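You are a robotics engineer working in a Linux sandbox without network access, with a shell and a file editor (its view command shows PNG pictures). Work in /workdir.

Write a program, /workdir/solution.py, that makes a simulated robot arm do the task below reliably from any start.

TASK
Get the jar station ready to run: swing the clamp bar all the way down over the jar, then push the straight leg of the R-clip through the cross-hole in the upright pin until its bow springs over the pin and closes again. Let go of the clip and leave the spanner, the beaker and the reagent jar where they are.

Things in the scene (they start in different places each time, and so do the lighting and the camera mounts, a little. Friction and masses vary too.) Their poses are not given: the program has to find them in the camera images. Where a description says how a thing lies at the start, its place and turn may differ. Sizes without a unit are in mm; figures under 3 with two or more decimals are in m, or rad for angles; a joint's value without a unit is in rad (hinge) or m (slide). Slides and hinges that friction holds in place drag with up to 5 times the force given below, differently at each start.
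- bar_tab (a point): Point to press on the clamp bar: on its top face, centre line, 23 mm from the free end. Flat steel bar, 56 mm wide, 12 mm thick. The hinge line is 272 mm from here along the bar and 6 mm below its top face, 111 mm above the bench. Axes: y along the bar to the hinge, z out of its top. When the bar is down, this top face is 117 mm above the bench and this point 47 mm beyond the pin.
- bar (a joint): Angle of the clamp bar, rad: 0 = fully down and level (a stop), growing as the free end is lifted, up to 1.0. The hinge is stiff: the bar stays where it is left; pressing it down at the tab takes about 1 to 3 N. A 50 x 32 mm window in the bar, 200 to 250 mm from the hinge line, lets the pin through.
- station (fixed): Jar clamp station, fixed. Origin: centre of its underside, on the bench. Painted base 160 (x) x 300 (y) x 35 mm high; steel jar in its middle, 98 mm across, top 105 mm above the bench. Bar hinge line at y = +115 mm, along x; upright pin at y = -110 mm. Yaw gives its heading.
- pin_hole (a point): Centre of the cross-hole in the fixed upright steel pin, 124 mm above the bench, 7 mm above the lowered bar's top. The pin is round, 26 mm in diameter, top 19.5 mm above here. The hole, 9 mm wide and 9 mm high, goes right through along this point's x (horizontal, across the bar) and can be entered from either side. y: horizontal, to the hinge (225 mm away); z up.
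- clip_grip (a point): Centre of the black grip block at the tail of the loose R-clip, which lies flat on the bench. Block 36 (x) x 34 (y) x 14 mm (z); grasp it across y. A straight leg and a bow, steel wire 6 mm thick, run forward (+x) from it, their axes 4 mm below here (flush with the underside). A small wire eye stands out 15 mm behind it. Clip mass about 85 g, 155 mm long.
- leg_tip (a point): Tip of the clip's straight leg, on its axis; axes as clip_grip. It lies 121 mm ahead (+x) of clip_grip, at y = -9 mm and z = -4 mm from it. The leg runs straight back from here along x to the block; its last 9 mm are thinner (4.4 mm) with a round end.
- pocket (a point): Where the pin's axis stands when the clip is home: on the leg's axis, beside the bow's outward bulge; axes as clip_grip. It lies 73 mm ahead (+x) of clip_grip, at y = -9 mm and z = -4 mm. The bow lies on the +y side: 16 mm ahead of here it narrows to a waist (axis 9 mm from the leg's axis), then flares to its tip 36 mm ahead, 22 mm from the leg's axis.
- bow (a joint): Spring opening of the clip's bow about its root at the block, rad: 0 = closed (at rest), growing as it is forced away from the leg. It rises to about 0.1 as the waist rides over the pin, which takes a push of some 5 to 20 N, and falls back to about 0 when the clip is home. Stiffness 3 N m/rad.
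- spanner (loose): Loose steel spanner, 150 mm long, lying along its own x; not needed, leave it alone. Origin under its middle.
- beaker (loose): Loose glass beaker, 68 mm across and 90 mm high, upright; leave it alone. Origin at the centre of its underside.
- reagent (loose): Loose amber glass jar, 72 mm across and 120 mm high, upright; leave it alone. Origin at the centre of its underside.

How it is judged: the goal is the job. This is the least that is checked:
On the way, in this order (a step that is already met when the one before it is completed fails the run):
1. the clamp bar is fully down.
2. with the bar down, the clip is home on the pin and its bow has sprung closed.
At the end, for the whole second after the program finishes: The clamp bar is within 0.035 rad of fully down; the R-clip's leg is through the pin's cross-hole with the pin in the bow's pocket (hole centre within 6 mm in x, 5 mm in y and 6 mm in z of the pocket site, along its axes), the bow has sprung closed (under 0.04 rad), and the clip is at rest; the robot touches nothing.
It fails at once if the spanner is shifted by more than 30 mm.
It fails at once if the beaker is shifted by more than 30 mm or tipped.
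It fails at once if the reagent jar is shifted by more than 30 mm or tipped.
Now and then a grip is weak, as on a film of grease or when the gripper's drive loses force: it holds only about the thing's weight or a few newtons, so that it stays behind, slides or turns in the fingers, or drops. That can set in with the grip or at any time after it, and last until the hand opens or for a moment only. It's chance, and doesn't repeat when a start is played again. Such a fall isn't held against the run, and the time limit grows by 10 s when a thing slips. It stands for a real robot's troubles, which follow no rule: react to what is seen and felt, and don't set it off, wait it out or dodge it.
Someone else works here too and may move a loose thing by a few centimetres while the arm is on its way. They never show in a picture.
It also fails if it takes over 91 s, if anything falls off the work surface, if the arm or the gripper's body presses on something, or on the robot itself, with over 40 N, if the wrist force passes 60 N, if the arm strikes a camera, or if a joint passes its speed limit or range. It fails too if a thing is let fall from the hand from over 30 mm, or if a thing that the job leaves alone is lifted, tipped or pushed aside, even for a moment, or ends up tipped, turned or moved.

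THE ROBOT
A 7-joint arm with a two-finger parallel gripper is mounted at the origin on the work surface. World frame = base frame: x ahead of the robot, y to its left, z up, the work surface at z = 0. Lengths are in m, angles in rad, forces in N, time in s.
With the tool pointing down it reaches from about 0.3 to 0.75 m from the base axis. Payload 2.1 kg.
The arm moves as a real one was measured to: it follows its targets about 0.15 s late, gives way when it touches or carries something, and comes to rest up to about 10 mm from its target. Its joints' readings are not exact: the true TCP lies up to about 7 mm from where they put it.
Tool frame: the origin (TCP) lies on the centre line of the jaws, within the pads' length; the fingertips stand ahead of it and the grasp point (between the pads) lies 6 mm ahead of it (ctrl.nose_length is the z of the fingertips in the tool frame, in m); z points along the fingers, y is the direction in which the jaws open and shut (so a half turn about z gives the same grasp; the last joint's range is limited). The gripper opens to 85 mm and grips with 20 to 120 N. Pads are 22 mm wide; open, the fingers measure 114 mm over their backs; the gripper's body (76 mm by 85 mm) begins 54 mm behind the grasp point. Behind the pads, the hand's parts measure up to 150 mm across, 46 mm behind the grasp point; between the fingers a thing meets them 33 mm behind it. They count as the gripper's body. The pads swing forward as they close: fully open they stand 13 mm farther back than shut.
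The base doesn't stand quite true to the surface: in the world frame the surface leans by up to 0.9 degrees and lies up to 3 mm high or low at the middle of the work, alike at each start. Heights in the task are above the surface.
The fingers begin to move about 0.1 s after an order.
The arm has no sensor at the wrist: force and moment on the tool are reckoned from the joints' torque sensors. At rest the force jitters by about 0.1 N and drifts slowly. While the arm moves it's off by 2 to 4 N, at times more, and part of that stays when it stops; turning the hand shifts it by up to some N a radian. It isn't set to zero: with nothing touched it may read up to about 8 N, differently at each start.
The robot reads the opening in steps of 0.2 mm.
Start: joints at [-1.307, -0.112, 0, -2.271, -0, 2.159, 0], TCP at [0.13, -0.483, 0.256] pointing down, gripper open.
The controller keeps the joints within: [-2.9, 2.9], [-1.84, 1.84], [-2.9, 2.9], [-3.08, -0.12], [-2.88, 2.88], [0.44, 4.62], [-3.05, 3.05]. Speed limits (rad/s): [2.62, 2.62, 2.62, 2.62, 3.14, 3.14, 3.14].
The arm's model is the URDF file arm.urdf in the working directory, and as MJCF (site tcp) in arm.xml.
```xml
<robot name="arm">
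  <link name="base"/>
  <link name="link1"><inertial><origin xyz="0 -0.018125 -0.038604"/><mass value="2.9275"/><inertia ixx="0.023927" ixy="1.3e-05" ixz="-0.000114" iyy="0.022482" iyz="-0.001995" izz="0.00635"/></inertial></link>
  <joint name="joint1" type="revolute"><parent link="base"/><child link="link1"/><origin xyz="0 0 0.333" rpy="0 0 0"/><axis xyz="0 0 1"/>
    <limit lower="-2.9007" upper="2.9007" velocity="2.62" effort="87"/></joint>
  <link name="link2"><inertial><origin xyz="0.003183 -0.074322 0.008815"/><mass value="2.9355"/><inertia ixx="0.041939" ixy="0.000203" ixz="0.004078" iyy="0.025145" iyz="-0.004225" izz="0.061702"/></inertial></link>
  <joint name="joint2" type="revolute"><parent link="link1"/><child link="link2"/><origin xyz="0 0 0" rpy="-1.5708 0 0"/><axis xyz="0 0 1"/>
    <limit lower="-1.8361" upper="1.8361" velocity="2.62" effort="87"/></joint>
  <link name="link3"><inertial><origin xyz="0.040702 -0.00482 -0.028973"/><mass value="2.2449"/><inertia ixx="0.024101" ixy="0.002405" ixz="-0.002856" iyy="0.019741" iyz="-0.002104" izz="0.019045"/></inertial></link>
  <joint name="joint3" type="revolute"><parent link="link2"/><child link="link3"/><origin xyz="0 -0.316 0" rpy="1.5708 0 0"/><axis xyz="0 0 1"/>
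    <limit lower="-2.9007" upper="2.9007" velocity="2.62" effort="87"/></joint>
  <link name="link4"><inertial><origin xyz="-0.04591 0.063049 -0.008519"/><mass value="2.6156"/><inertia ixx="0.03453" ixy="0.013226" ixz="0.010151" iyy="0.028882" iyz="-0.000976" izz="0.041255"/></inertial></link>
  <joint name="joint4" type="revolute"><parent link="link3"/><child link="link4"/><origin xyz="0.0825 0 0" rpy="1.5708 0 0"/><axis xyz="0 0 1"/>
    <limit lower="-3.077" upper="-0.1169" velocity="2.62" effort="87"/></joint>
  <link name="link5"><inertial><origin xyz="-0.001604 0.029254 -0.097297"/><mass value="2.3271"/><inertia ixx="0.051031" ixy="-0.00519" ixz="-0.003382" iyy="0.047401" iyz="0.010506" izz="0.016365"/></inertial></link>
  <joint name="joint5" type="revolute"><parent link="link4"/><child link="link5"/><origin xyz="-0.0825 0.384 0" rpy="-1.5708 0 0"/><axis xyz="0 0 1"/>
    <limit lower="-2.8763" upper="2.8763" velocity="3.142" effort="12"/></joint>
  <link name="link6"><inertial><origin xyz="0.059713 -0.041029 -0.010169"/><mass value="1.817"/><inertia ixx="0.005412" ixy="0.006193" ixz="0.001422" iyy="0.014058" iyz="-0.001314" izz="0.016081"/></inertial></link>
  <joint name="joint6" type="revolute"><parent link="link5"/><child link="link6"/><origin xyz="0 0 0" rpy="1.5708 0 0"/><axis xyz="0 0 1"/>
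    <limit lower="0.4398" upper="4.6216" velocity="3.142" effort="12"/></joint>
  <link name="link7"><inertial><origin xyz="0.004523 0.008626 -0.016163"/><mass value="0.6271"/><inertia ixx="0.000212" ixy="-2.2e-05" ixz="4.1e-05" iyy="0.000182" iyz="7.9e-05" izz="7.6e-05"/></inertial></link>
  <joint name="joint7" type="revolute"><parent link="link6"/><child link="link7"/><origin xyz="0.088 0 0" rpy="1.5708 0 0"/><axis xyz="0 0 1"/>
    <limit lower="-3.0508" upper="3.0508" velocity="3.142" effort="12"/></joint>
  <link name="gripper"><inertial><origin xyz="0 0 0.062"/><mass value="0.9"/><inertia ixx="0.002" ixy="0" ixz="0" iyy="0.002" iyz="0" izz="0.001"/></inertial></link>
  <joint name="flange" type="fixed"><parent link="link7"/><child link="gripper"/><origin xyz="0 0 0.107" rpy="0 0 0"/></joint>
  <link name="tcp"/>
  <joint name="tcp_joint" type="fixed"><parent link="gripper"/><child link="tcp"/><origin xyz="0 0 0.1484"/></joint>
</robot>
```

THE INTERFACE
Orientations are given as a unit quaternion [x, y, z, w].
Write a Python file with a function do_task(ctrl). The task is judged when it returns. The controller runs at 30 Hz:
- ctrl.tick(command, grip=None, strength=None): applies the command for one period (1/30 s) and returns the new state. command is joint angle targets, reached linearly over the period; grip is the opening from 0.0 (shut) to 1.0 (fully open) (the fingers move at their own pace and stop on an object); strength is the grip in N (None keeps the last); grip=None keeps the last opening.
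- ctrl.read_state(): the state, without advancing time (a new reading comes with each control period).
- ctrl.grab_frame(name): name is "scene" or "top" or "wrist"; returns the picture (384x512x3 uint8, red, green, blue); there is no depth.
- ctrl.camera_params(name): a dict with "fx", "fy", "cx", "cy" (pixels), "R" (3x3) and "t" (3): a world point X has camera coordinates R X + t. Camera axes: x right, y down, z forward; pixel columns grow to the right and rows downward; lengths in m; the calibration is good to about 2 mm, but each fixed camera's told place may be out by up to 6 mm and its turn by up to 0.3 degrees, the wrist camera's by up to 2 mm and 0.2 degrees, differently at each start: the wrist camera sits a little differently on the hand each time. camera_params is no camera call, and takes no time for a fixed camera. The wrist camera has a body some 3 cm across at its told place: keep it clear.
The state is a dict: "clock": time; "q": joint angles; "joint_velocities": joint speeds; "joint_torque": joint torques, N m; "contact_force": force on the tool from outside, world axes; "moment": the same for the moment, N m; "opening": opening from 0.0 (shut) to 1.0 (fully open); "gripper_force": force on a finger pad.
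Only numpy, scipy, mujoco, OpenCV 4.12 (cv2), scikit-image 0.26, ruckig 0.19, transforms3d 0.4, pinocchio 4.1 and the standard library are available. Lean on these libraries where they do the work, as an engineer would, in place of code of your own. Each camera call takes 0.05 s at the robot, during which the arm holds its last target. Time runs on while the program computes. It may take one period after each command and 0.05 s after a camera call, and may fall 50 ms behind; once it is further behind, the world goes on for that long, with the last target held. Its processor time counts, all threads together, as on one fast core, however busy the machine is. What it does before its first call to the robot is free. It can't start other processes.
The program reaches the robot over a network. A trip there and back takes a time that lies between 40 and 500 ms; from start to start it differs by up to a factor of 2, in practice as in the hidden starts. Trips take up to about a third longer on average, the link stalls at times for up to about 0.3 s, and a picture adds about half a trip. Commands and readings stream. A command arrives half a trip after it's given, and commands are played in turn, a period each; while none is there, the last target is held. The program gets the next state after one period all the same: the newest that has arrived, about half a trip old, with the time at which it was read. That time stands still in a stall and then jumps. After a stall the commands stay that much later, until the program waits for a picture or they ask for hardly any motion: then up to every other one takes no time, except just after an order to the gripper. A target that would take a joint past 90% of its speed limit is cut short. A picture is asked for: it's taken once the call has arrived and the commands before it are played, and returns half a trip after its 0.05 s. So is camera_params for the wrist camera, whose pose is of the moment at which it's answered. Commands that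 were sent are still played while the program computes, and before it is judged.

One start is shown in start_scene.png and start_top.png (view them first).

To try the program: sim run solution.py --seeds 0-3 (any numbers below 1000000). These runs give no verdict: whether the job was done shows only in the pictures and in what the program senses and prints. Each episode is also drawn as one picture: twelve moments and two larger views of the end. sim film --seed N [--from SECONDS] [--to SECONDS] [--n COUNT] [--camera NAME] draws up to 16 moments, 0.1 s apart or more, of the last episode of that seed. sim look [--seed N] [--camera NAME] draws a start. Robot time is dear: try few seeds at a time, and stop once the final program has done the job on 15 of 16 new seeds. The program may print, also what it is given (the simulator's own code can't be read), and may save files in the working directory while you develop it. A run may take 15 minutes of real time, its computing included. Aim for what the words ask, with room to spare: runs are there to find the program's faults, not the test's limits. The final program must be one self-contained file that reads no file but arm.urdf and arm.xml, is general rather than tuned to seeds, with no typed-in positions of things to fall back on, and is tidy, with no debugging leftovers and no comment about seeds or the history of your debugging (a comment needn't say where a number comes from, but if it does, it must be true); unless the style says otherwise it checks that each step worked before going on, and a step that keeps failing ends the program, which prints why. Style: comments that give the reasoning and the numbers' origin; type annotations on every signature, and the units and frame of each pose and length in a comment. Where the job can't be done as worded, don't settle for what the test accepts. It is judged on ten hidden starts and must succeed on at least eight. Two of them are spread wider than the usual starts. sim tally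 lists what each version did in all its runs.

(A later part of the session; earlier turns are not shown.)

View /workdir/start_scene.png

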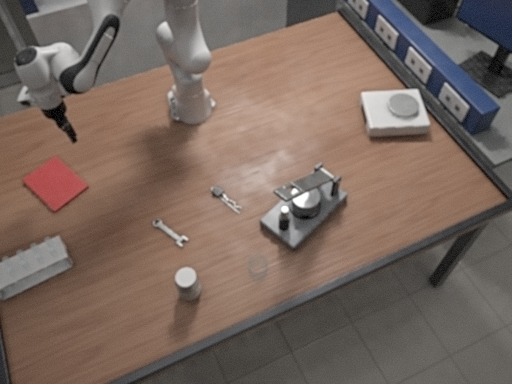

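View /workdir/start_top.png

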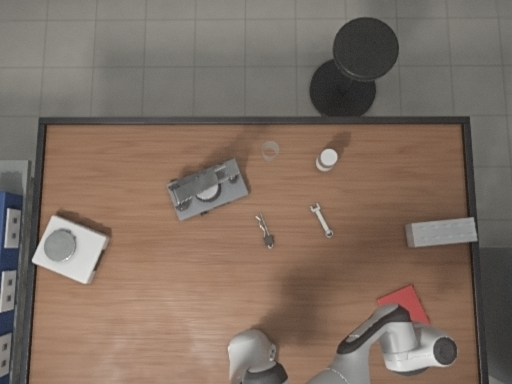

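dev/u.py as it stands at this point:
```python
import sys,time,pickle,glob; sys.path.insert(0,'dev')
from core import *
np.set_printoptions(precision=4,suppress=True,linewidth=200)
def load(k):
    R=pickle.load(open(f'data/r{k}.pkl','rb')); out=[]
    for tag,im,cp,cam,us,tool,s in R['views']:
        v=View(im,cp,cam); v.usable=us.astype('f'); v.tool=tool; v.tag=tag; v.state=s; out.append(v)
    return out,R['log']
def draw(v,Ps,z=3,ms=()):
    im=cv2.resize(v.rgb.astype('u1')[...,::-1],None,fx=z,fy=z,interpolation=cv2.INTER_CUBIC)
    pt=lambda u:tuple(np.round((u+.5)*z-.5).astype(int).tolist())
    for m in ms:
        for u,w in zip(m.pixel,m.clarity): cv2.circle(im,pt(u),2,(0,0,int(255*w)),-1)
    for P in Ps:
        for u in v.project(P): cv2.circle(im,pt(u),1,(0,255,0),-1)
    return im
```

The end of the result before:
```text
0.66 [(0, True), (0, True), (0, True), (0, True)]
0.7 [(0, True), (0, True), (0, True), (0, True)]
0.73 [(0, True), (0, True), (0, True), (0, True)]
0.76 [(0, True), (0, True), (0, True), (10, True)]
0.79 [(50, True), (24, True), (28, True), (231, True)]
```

```bash
cd /workdir && awk 'length>100' solution.py; cat > dev/ends.py <<'E'
import sys,glob,os,cv2,numpy as np
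T=[]
for s in sys.argv[1:]:
    f=max(glob.glob(f'pics/film_*_{s}.png'),key=os.path.getmtime); im=cv2.imread(f)[675:].copy(); cv2.putText(im,s,(500,440),0,1,(0,255,0),2); T.append(np.hstack([im[:,:600],im[:,750:1100]]))
cv2.imwrite('m.png',np.vstack([np.hstack(T[i:i+2]) for i in range(0,len(T),2)]))
E
sim run solution.py --seeds 200-203; python dev/ends.py 200 201 202 203
```

View /workdir/m.png

```text
seed 200: ran (43.42 s, 0.8 s of it while the program computed)
  peaks (forces smoothed over 0.04 s; joint_speed as a share of its limit): {'wrist_N': 14.51, 'joint_speed': 0.68}
  printed:
    The bar is down and the clip is home.
seed 201: ran (43.25 s, 0.71 s of it while the program computed)
  peaks (forces smoothed over 0.04 s; joint_speed as a share of its limit): {'wrist_N': 19.51, 'joint_speed': 0.71}
  printed:
    The bar is down and the clip is home.
seed 202: ran (43.12 s, 0.59 s of it while the program computed)
  peaks (forces smoothed over 0.04 s; joint_speed as a share of its limit): {'wrist_N': 16.89, 'joint_speed': 0.67}
  printed:
    The bar is down and the clip is home.
seed 203: ran (44.33 s, 0.56 s of it while the program computed)
  peaks (forces smoothed over 0.04 s; joint_speed as a share of its limit): {'wrist_N': 16.33, 'joint_speed': 0.67}; upsets: ['clip was moved 23 mm at 15.8 s']
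  printed:
    The bar is down and the clip is home.
seed 200 drawn, picture: /workdir/pics/film_50_200.png
seed 201 drawn, picture: /workdir/pics/film_50_201.png
seed 202 drawn, picture: /workdir/pics/film_50_202.png
seed 203 drawn, picture: /workdir/pics/film_50_203.png
4 run
```

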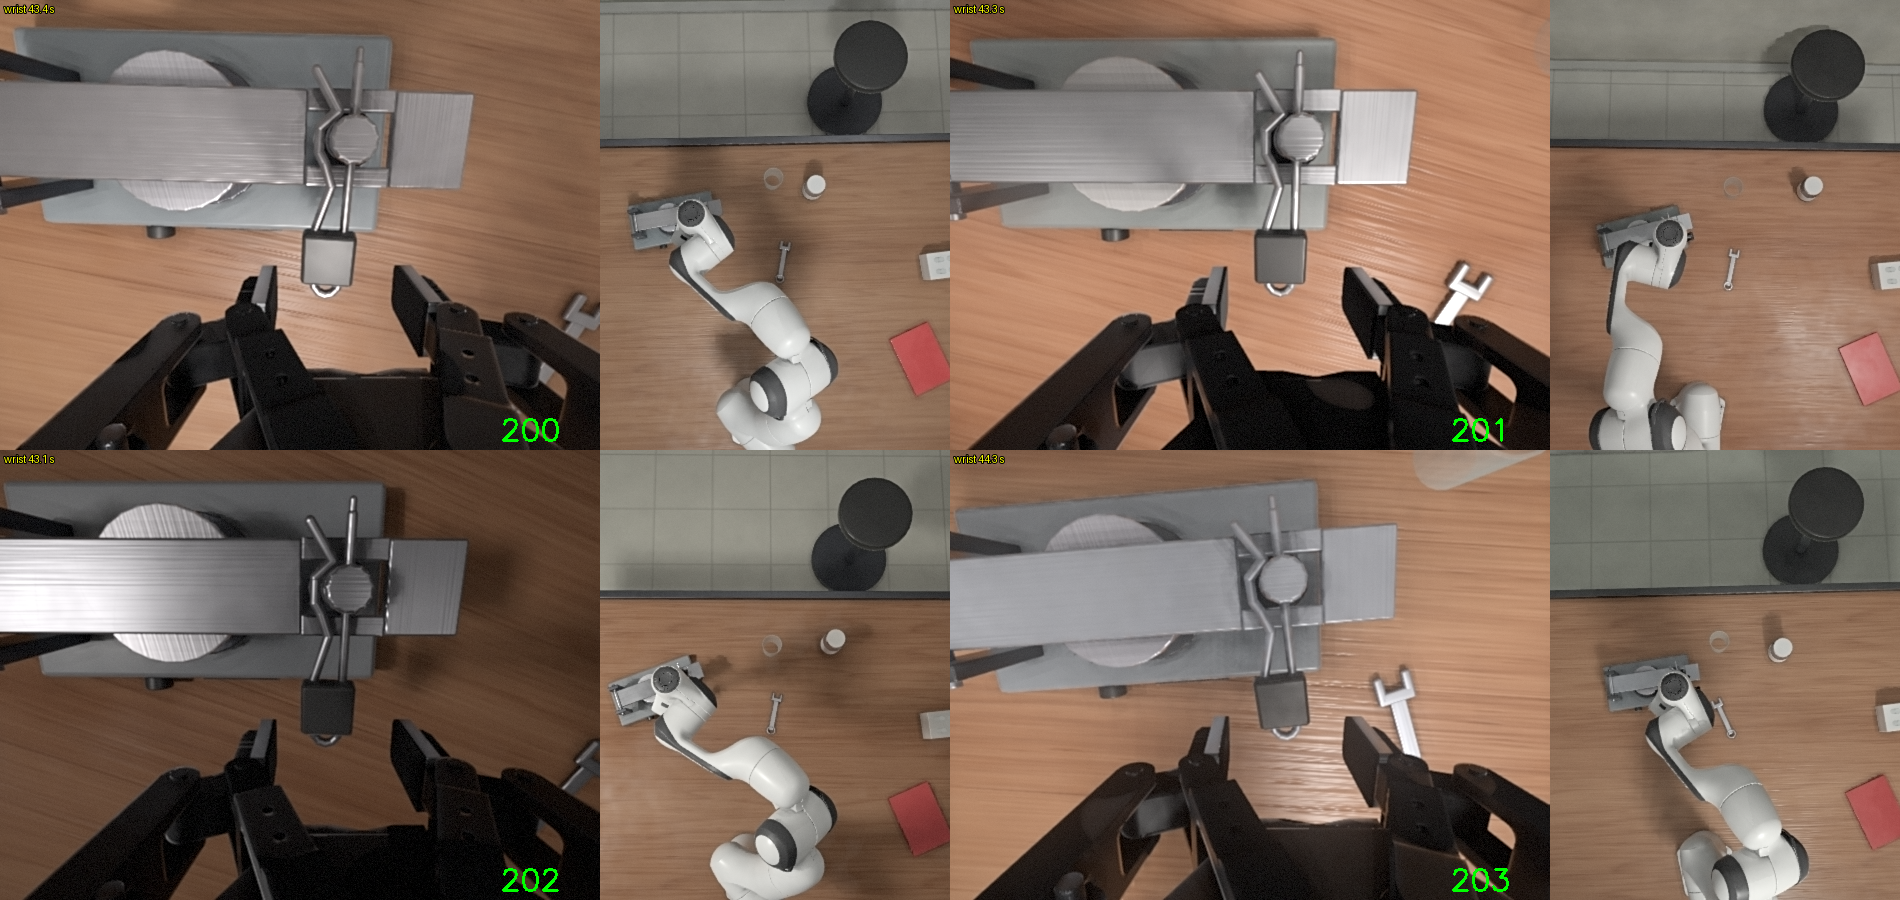

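```bash
cd /workdir && sim run solution.py --seeds 204-207; python dev/ends.py 204 205 206 207
```

View /workdir/m.png

```text
seed 204: ran (49.83 s, 0.76 s of it while the program computed)
  peaks (forces smoothed over 0.04 s; joint_speed as a share of its limit): {'wrist_N': 13.9, 'joint_speed': 0.61}
  printed:
    The clip is 5 mm from home; gripping it again.
    The bar is down and the clip is home.
seed 205: ran (56.27 s, 0.87 s of it while the program computed)
  peaks (forces smoothed over 0.04 s; joint_speed as a share of its limit): {'wrist_N': 14.52, 'joint_speed': 0.57}; upsets: ['clip was moved 21 mm at 16.2 s']
  printed:
    Starting over with the clip: the clip didn't come up with the hand as it lay.
    The bar is down and the clip is home.
seed 206: ran (47.2 s, 0.66 s of it while the program computed)
  peaks (forces smoothed over 0.04 s; joint_speed as a share of its limit): {'wrist_N': 24.88, 'joint_speed': 0.66}; upsets: ['clip was moved 22 mm at 7.2 s']
  printed:
    The bar is down and the clip is home.
seed 207: ran (44.21 s, 0.54 s of it while the program computed)
  peaks (forces smoothed over 0.04 s; joint_speed as a share of its limit): {'wrist_N': 16.73, 'joint_speed': 0.69}; upsets: ['clip was moved 16 mm at 15.1 s']
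  printed:
    The bar is down and the clip is home.
seed 204 drawn, picture: /workdir/pics/film_54_204.png
seed 205 drawn, picture: /workdir/pics/film_54_205.png
seed 206 drawn, picture: /workdir/pics/film_54_206.png
seed 207 drawn, picture: /workdir/pics/film_54_207.png
4 run
```

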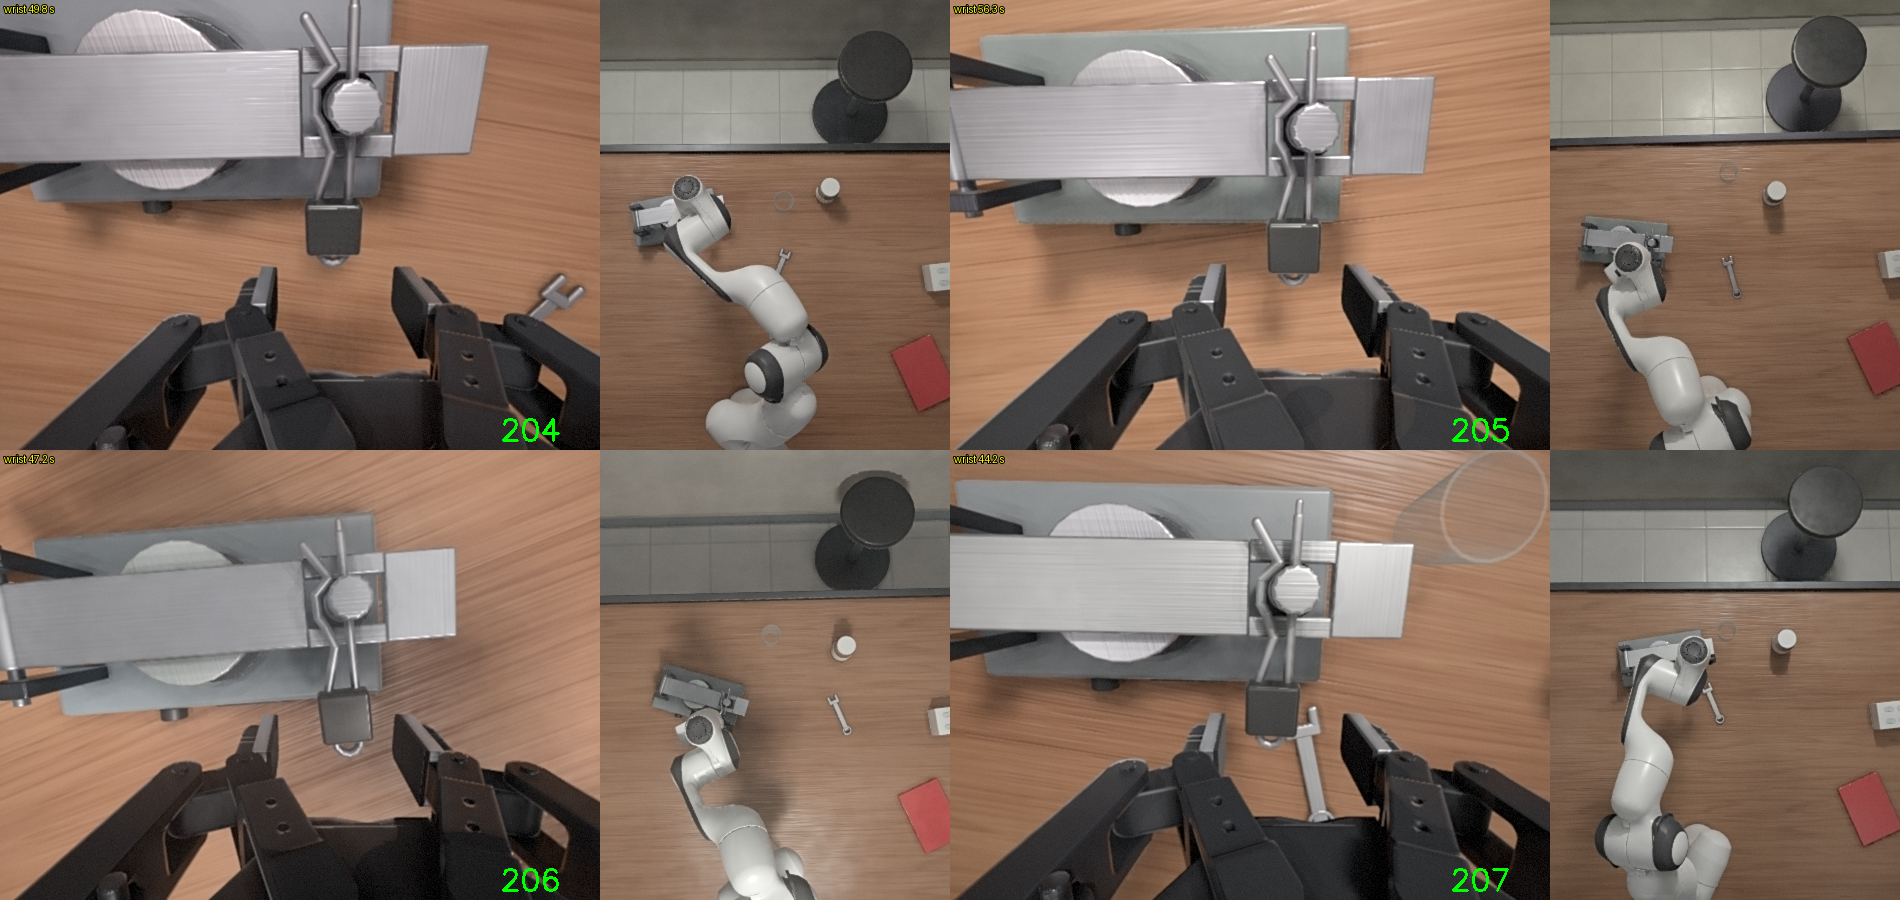

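```bash
cd /workdir && sim run solution.py --seeds 208-211; python dev/ends.py 208 209 210 211
```

View /workdir/m.png

```text
seed 208: ran (46.05 s, 0.68 s of it while the program computed)
  peaks (forces smoothed over 0.04 s; joint_speed as a share of its limit): {'wrist_N': 14.23, 'joint_speed': 0.58}
  printed:
    The bar is down and the clip is home.
seed 209: ran (44.03 s, 1.2 s of it while the program computed)
  peaks (forces smoothed over 0.04 s; joint_speed as a share of its limit): {'wrist_N': 13.57, 'joint_speed': 0.58}
  printed:
    The bar is down and the clip is home.
seed 210: ran (41.43 s, 0.78 s of it while the program computed)
  peaks (forces smoothed over 0.04 s; joint_speed as a share of its limit): {'wrist_N': 14.8, 'joint_speed': 0.57}; upsets: ['clip was moved 23 mm at 14.7 s']
  printed:
    The bar is down and the clip is home.
seed 211: ran (51.73 s, 0.97 s of it while the program computed)
  peaks (forces smoothed over 0.04 s; joint_speed as a share of its limit): {'wrist_N': 14.92, 'joint_speed': 0.58}; upsets: ['clip was moved 22 mm at 14.9 s']
  printed:
    Starting over with the clip: the clip didn't come up with the hand as it lay.
    The bar is down and the clip is home.
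seed 208 drawn, picture: /workdir/pics/film_58_208.png
seed 209 drawn, picture: /workdir/pics/film_58_209.png
seed 210 drawn, picture: /workdir/pics/film_58_210.png
seed 211 drawn, picture: /workdir/pics/film_58_211.png
4 run
```

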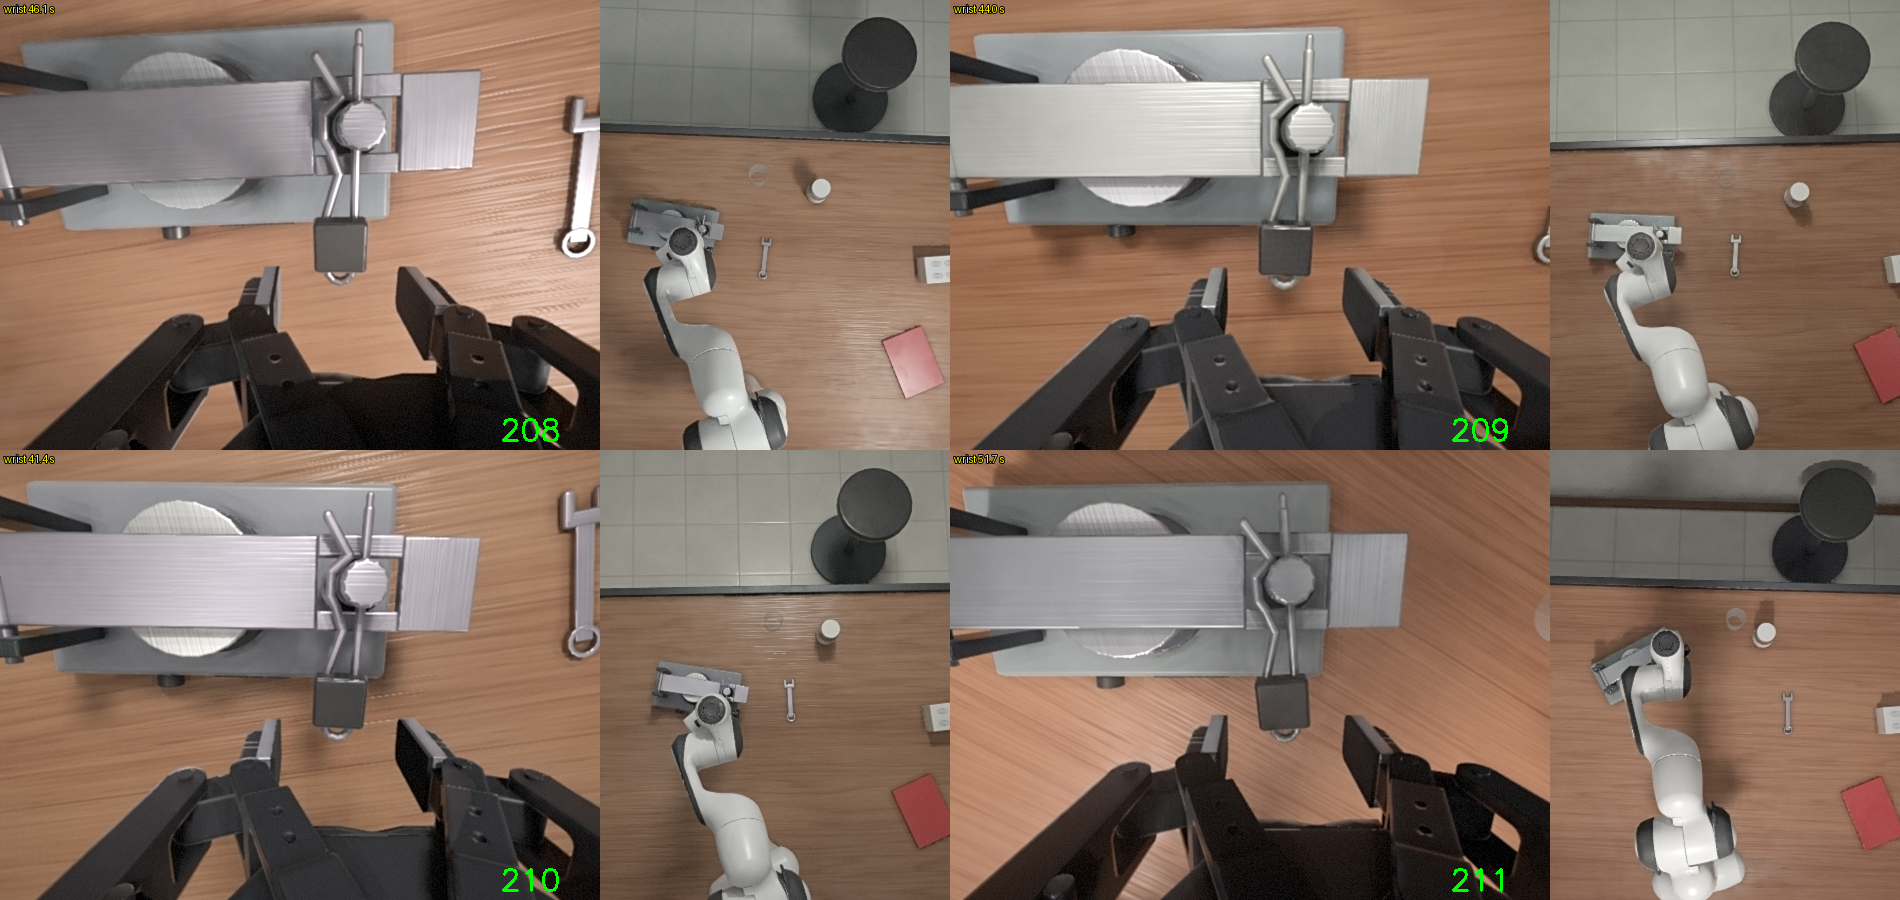

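```bash
cd /workdir && sim run solution.py --seeds 212-215; python dev/ends.py 212 213 214 215; sim tally | tail -9
```

View /workdir/m.png

```text
seed 212: ran (43.29 s, 0.76 s of it while the program computed)
  peaks (forces smoothed over 0.04 s; joint_speed as a share of its limit): {'wrist_N': 14.25, 'joint_speed': 0.69}
  printed:
    The bar is down and the clip is home.
seed 213: ran (63.82 s, 1.14 s of it while the program computed)
  peaks (forces smoothed over 0.04 s; joint_speed as a share of its limit): {'wrist_N': 16.05, 'joint_speed': 0.67}
  printed:
    The clip is 6 mm from home; gripping it again.
    The clip is 5 mm from home; gripping it again.
    The clip is -7 mm from home; gripping it again.
    The bar is down and the clip is home.
seed 214: ran (45.88 s, 0.7 s of it while the program computed)
  peaks (forces smoothed over 0.04 s; joint_speed as a share of its limit): {'wrist_N': 14.24, 'joint_speed': 0.58}; upsets: ['clip was moved 24 mm at 15.9 s']
  printed:
    The bar is down and the clip is home.
seed 215: ran (46.66 s, 0.93 s of it while the program computed)
  peaks (forces smoothed over 0.04 s; joint_speed as a share of its limit): {'wrist_N': 14.25, 'joint_speed': 0.57}; upsets: ['clip was moved 25 mm at 7.2 s']
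  printed:
    The bar is down and the clip is home.
seed 212 drawn, picture: /workdir/pics/film_62_212.png
seed 213 drawn, picture: /workdir/pics/film_62_213.png
seed 214 drawn, picture: /workdir/pics/film_62_214.png
seed 215 drawn, picture: /workdir/pics/film_62_215.png
4 run
version 10, dev/run.py: 2 runs, on seeds 108,142; peak wrist force 23 N, highest fall 2 mm, largest shift of a thing to be left alone 0 mm
version 11, dev/run.py: 2 runs, on seeds 8,156; peak wrist force 20 N, highest fall 11 mm, largest shift of a thing to be left alone 0 mm
version 12, dev/run.py: 3 runs, on seeds 9-11; peak wrist force 22 N, highest fall 118 mm, largest shift of a thing to be left alone 2 mm
version 13, dev/run.py: 2 runs, on seeds 9,11; peak wrist force 17 N, highest fall 112 mm, largest shift of a thing to be left alone 9 mm
version 14, dev/run.py: 2 runs, on seeds 11,13; peak wrist force 17 N, highest fall 2 mm, largest shift of a thing to be left alone 0 mm
version 15, dev/run.py: 3 runs, on seeds 9,14-15; peak wrist force 16 N, highest fall 118 mm, largest shift of a thing to be left alone 2 mm
version 16, dev/run.py: 2 runs, on seeds 12,15; peak wrist force 15 N, highest fall 3 mm, largest shift of a thing to be left alone 0 mm
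version 17, dev/run.py: 1 runs, on seeds 15; peak wrist force 14 N, highest fall 5 mm, largest shift of a thing to be left alone 0 mm
version 18, solution.py as it stands: 16 runs, on seeds 200-215; peak wrist force 25 N, highest fall 5 mm, largest shift of a thing to be left alone 11 mm
```

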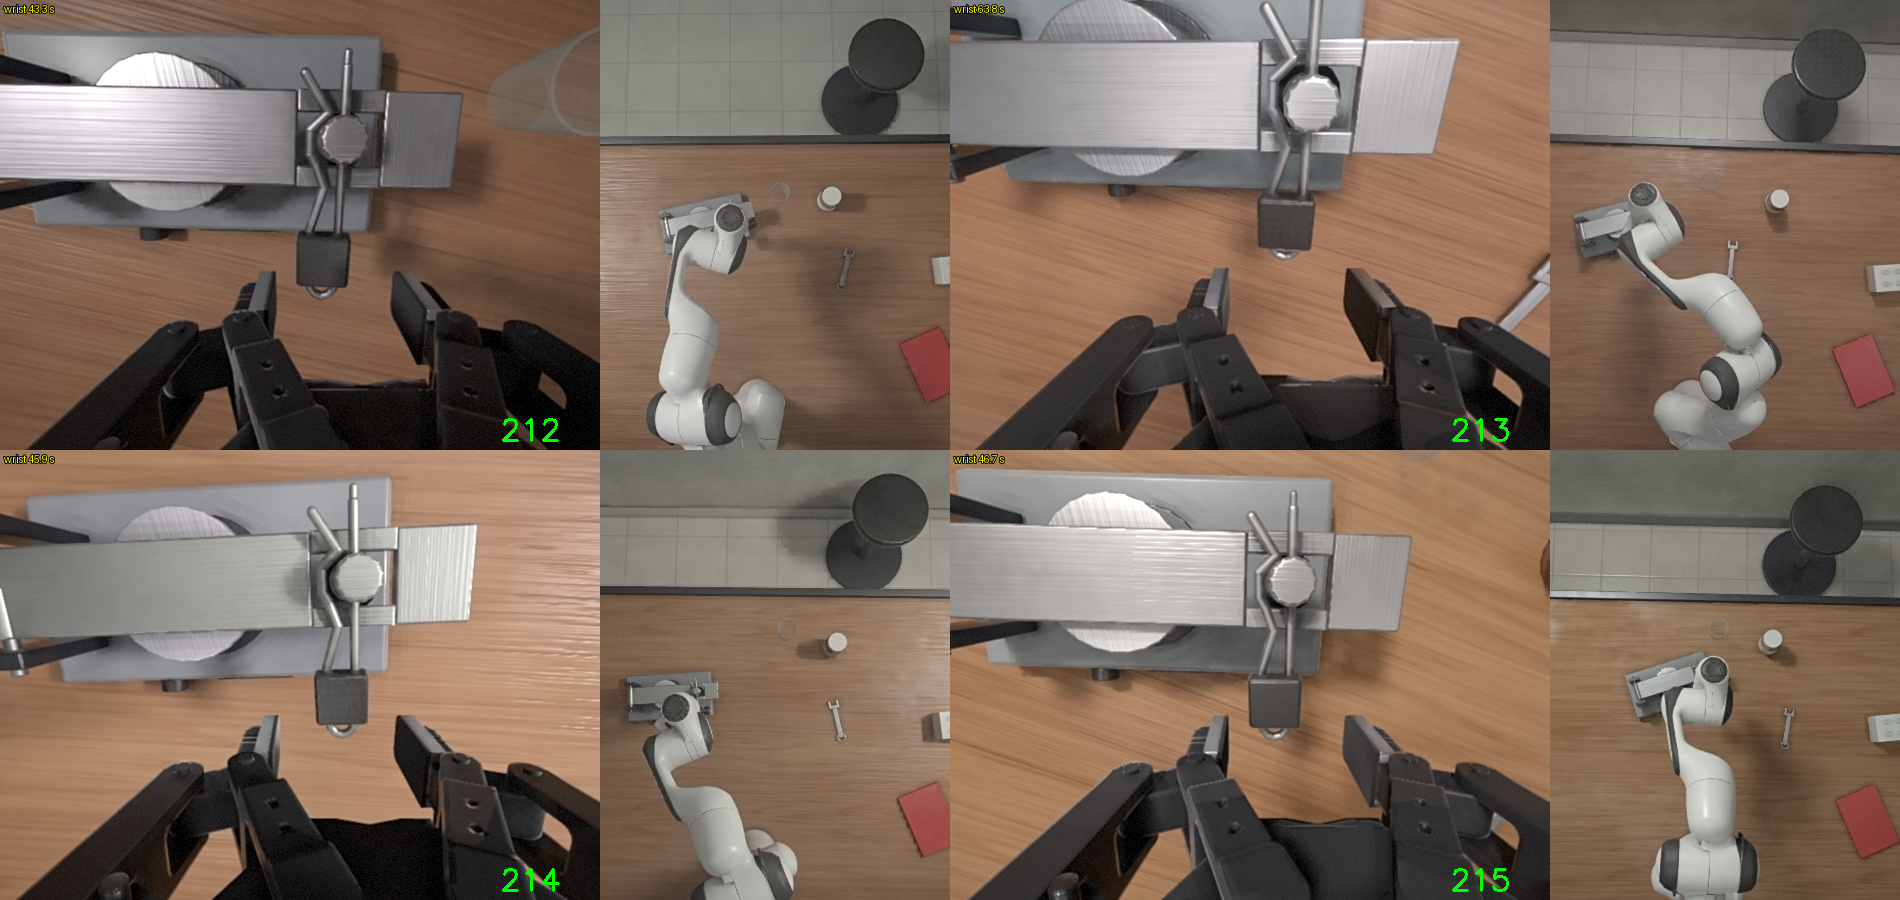

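```bash
cd /workdir && for s in $(seq 200 215); do sim film --seed $s --n 2 --camera top | tail -1; done; ls -t pics | head -3; python -c "
import cv2,glob,os
f=max(glob.glob('pics/*'),key=os.path.getmtime); print(f,cv2.imread(f).shape)"
```

```text
picture: /workdir/pics/part_0_200.png
picture: /workdir/pics/part_1_201.png
picture: /workdir/pics/part_2_202.png
picture: /workdir/pics/part_3_203.png
picture: /workdir/pics/part_4_204.png
picture: /workdir/pics/part_5_205.png
picture: /workdir/pics/part_6_206.png
picture: /workdir/pics/part_7_207.png
picture: /workdir/pics/part_8_208.png
picture: /workdir/pics/part_9_209.png
picture: /workdir/pics/part_10_210.png
picture: /workdir/pics/part_11_211.png
picture: /workdir/pics/part_12_212.png
picture: /workdir/pics/part_13_213.png
picture: /workdir/pics/part_14_214.png
picture: /workdir/pics/part_15_215.png
part_15_215.png
part_14_214.png
part_13_213.png
pics/part_15_215.png (450, 1200, 3)
```

```bash
cd /workdir && python - <<'E'
import cv2,glob,numpy as np
T=[]
for s in range(200,216):
    im=cv2.imread(glob.glob(f'pics/part_*_{s}.png')[0]); a,b=im[:,:600],im[:,600:]
    g=lambda x:cv2.cvtColor(x,cv2.COLOR_BGR2GRAY)
    o=np.dstack([g(b),g(b),g(a)])[140:330,200:440]; o=cv2.resize(o,None,fx=2,fy=2,interpolation=cv2.INTER_CUBIC); cv2.putText(o,str(s),(5,25),0,.8,(0,255,0),2); T.append(o)
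cv2.imwrite('m.png',np.vstack([np.hstack(T[i:i+4]) for i in range(0,16,4)]))
E
```

View /workdir/m.png

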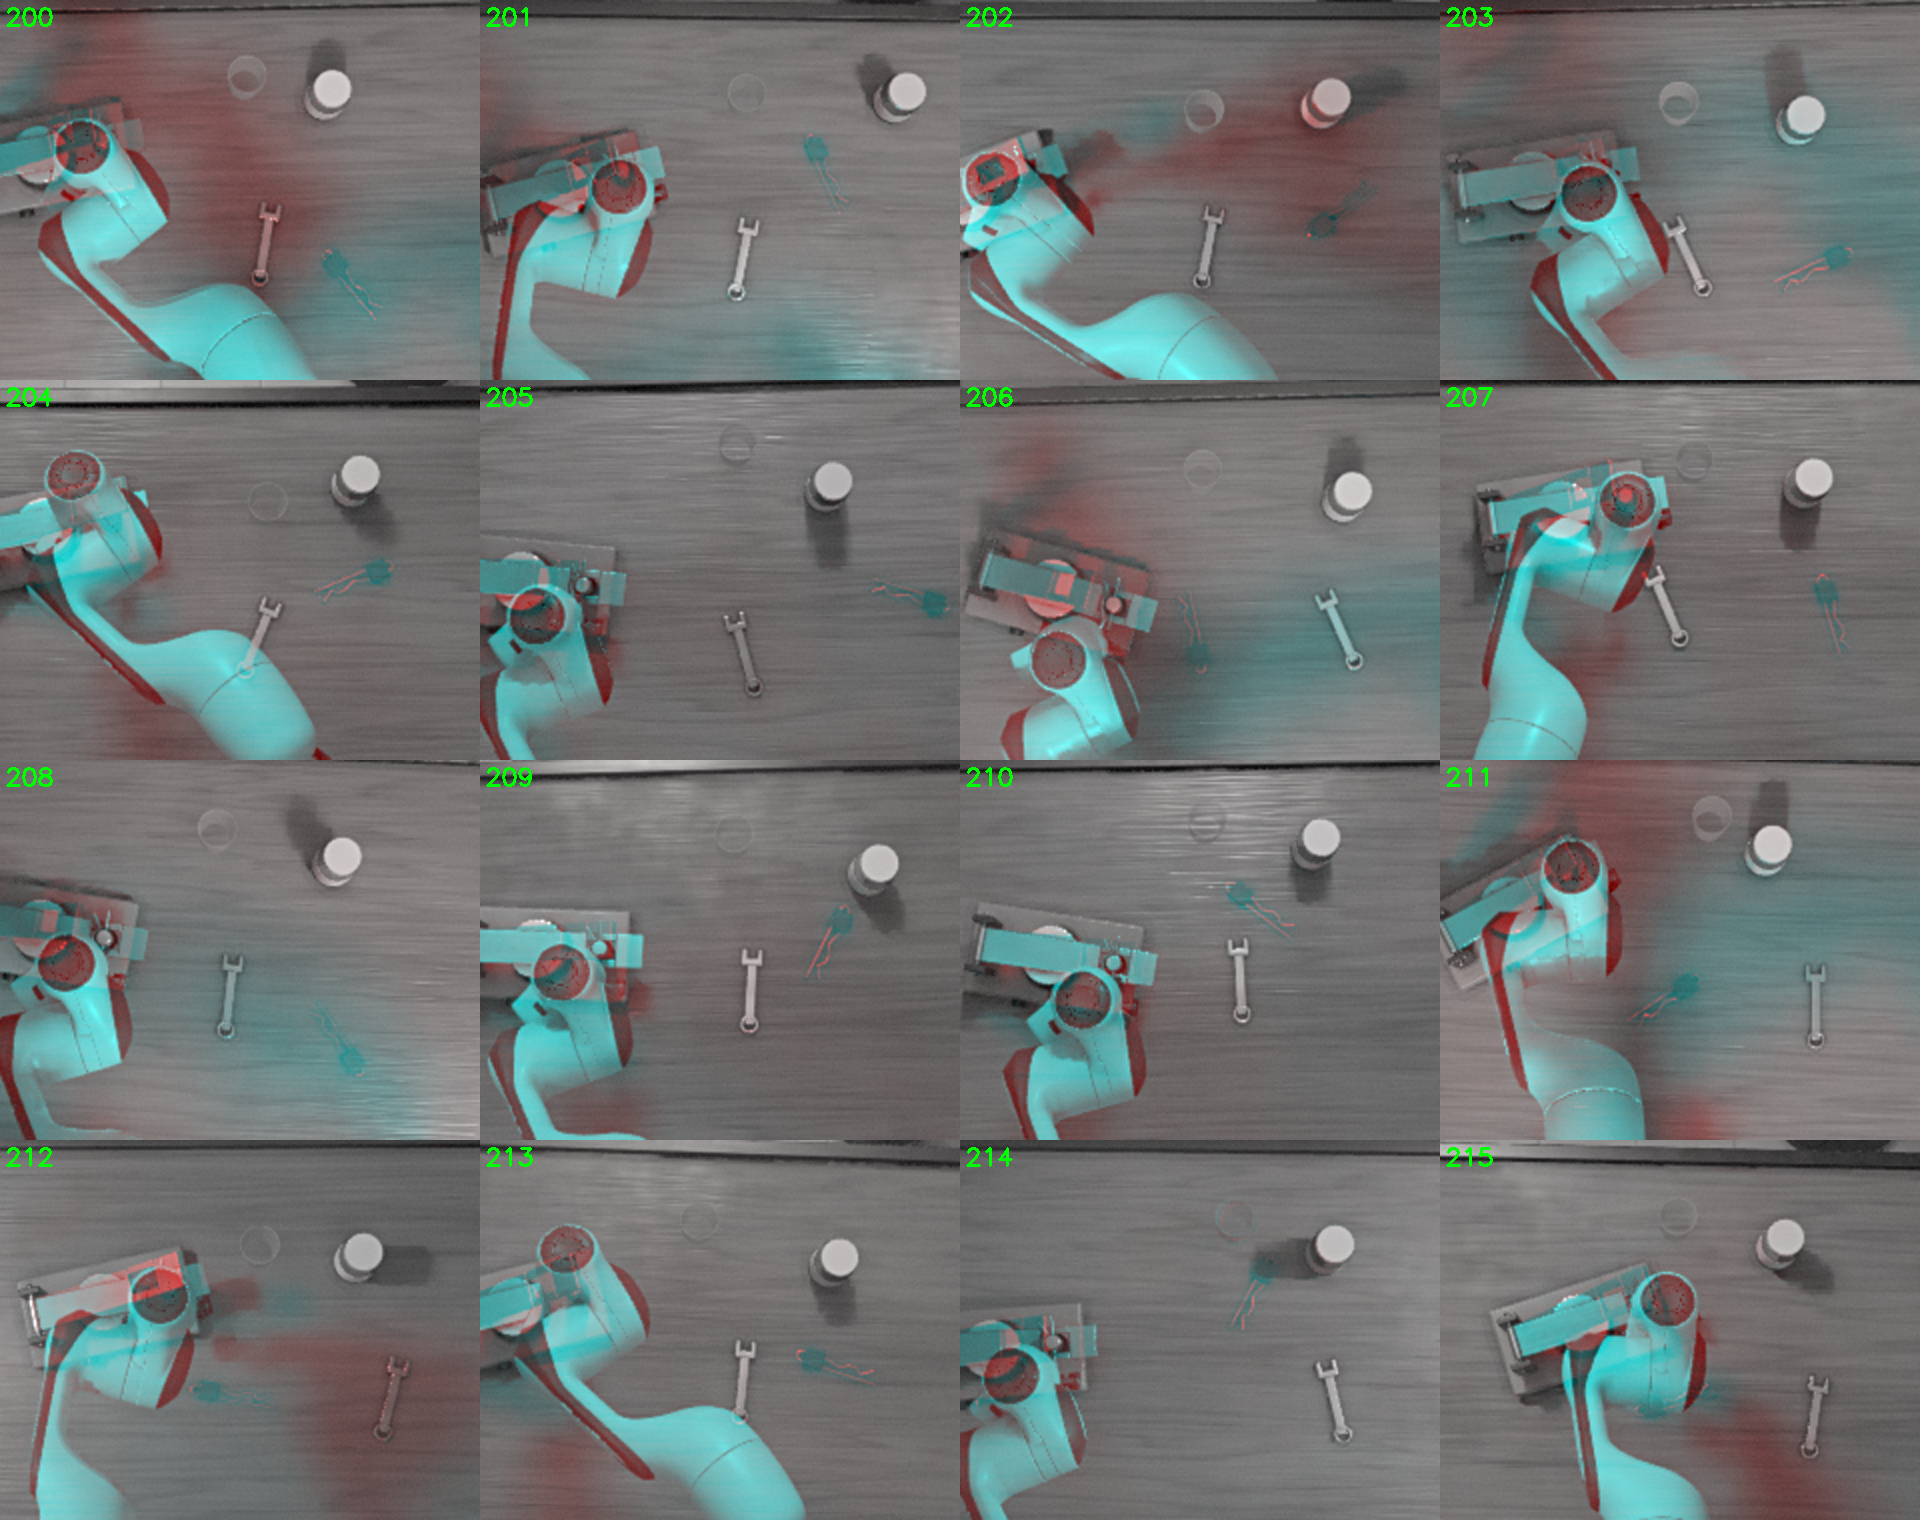

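```bash
cd /workdir && sim film --seed 214 --from 16 --to 27 --n 12 --camera wrist; sim film --seed 214 --from 18 --to 26 --n 4 --camera scene; cp $(ls -t pics/* | sed -n 2p) m.png; cp $(ls -t pics/* | head -1) m2.png
```

View /workdir/m.png

View /workdir/m2.png

```text
picture: /workdir/pics/part_16_214.png
picture: /workdir/pics/part_17_214.png
```

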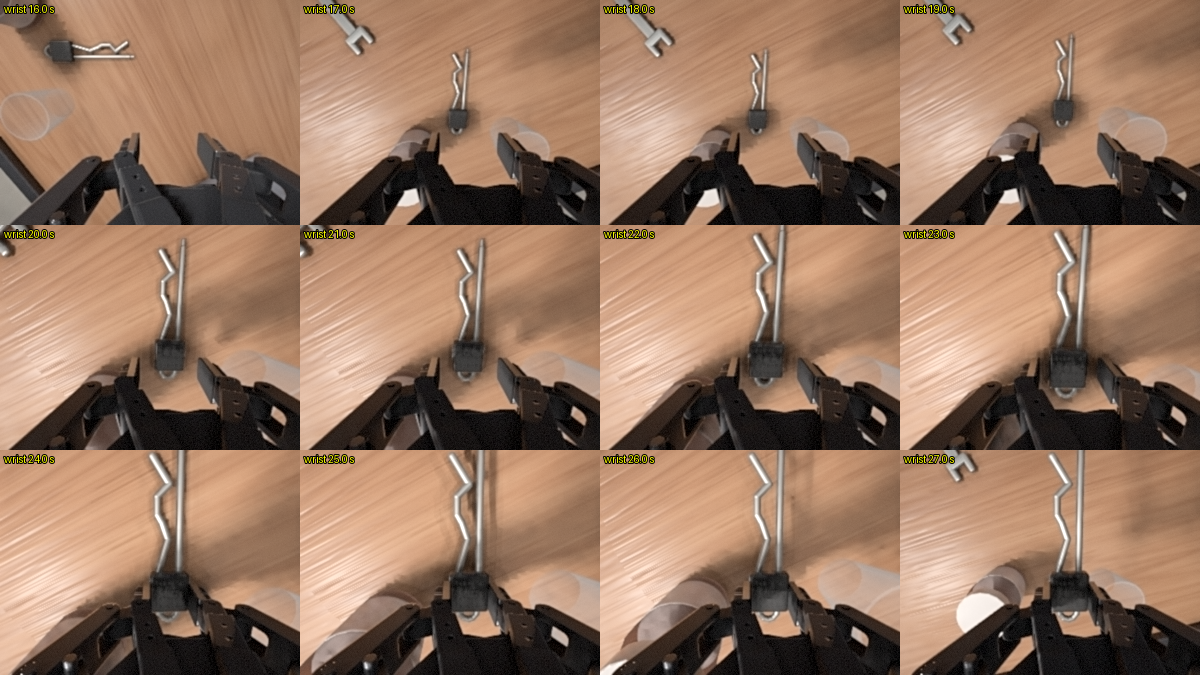

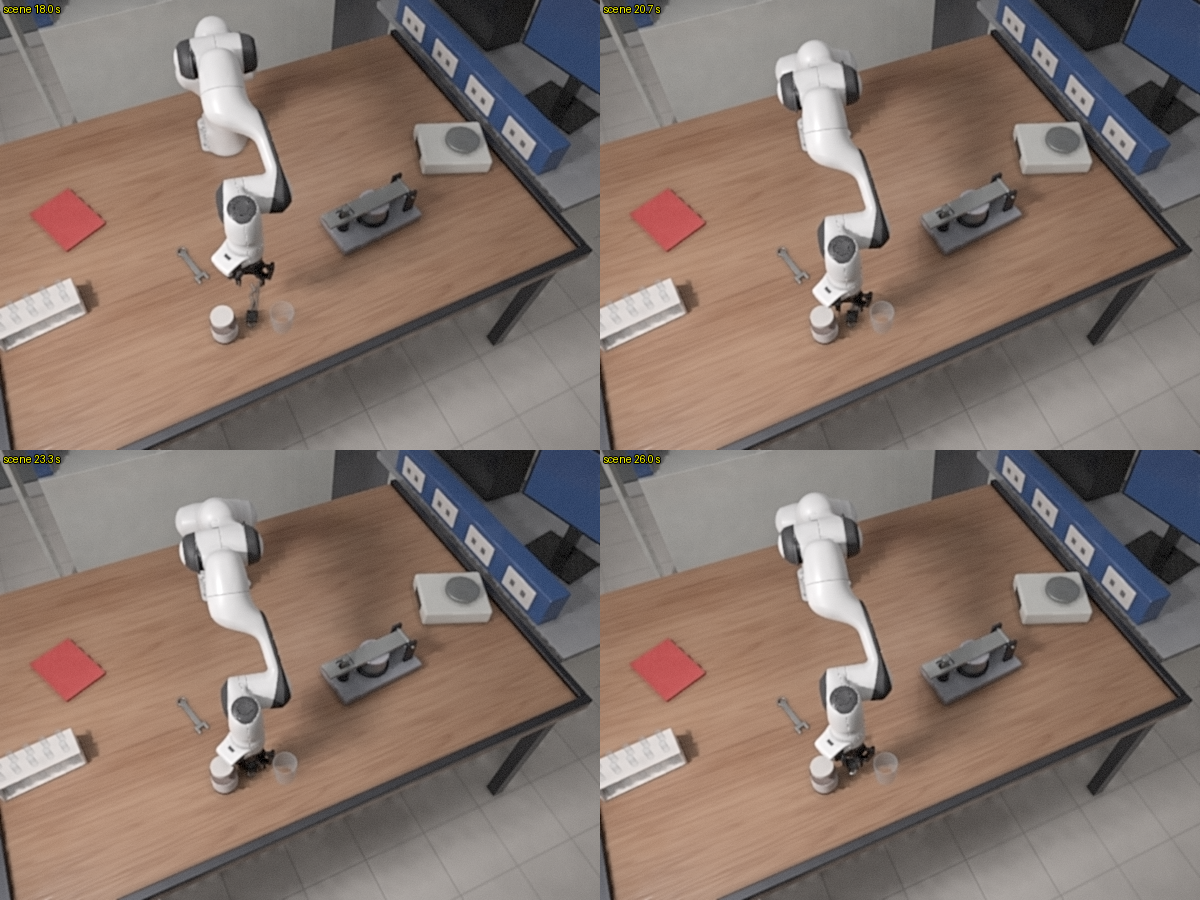

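```bash
cd /workdir && cat > dev/t18.py <<'E'
from u import *
import os
R=pickle.load(open('data/r37903.pkl','rb')); _,_,cp,cam,_,tool,_=R['views'][-1]; mount=np.linalg.inv(tool)@cam
T=[]
for s in range(200,216):
    im=cv2.imread(max(glob.glob(f'pics/film_*_{s}.png'),key=os.path.getmtime))[675:,:600,::-1]; im=cv2.resize(im,(512,384),interpolation=cv2.INTER_AREA)
    j=Job.__new__(Job); j.nose=.025; j.entry=0; j.station=Station(np.eye(4),0.); best=None
    for z in (.042,.05,.058,.066):
      for yaw in (-.04,0,.04):
        v=View(im,cp,j.over_pin(0,z)@mount); v.usable[225:]=0
        st=slide_station(v,Station(pose(HOLE,(0,0,yaw))@pose(-HOLE),0.),station_edges(0),.018)
        st=fit_station([v],st,(.005,.005,.005,.02,.02,.03,1e-5),(8,6,4,3,2))
        if best is None or st.share>best[0].share: best=st,v
    j.station,v=best; v.usable[225:260,230:320]=1
    e=j.hole@pose(rotvec=(0,-.15,0))@pose(-POCKET); g=best_clip(v,e,POCKET,x=steps(.012,.001),y=steps(.0015,.0015),pitch=steps(.05,.05),yaw=steps(.09,.015))
    c,sh=fit_clip(v,g,(.003,.002,.0005,.05,.03,.03),POCKET,1.0)
    print(s,round(j.station.share,2),round(sh,2),'hole - pocket (mm)',(1e3*(apply(np.linalg.inv(c),j.hole[:3,3])-POCKET)).round(1))
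    if s in (200,204,205,213): T.append(draw(v,[apply(c,WIRES[:,0]),apply(j.station.frame,station_edges(0)[:,0])],3)[:720,650:1100])
cv2.imwrite('m.png',np.hstack(T))
E
OMP_NUM_THREADS=1 python dev/t18.py
```

View /workdir/m.png

```text
200 0.81 0.74 hole - pocket (mm) [1.5 0.9 0. ]
201 0.82 0.83 hole - pocket (mm) [ 2.2 -0.2 -0. ]
202 0.9 0.86 hole - pocket (mm) [1.4 2.2 0.1]
203 0.76 0.77 hole - pocket (mm) [ 2.2 -0.2 -0. ]
204 0.8 0.74 hole - pocket (mm) [ 0.8  1.4 -0. ]
205 0.81 0.71 hole - pocket (mm) [ 2.8  1.6 -0. ]
206 0.53 0.75 hole - pocket (mm) [ 0.8 -0.6  0. ]
207 0.83 0.84 hole - pocket (mm) [2.3 1.3 0. ]
208 0.81 0.81 hole - pocket (mm) [-0.6 -1.4 -0. ]
209 0.84 0.76 hole - pocket (mm) [3.2 1.  0.2]
210 0.86 0.75 hole - pocket (mm) [-0.5  1.6  0. ]
211 0.86 0.76 hole - pocket (mm) [ 3.7  0.8 -0.2]
212 0.82 0.75 hole - pocket (mm) [ 1.8  2.3 -0. ]
213 0.65 0.7 hole - pocket (mm) [ 2.1  0.5 -0.1]
214 0.84 0.8 hole - pocket (mm) [-0.1 -1.1 -0.1]
215 0.85 0.8 hole - pocket (mm) [5.8 1.5 0. ]
```

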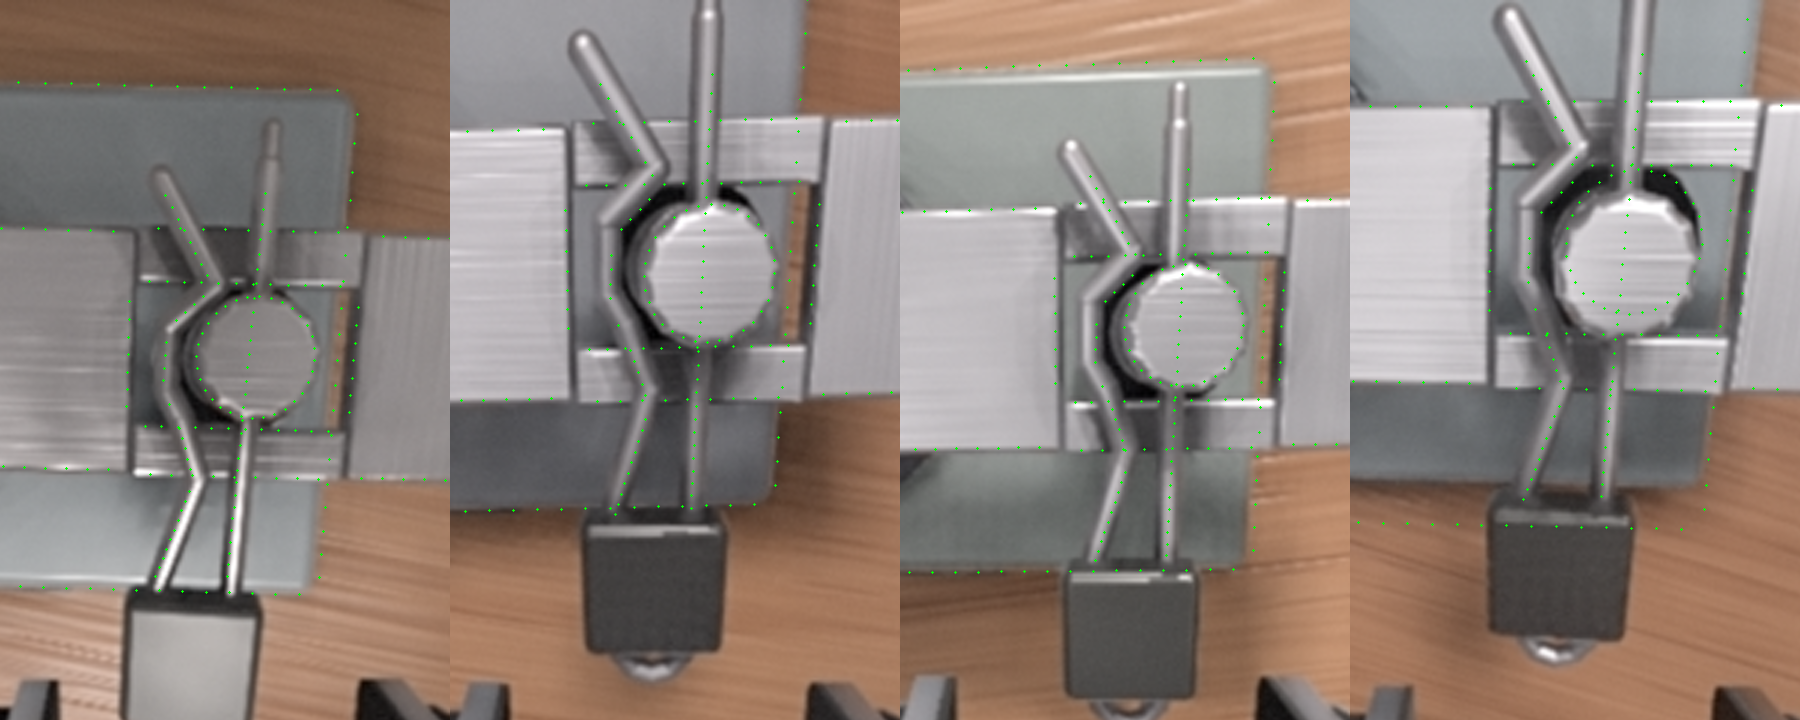

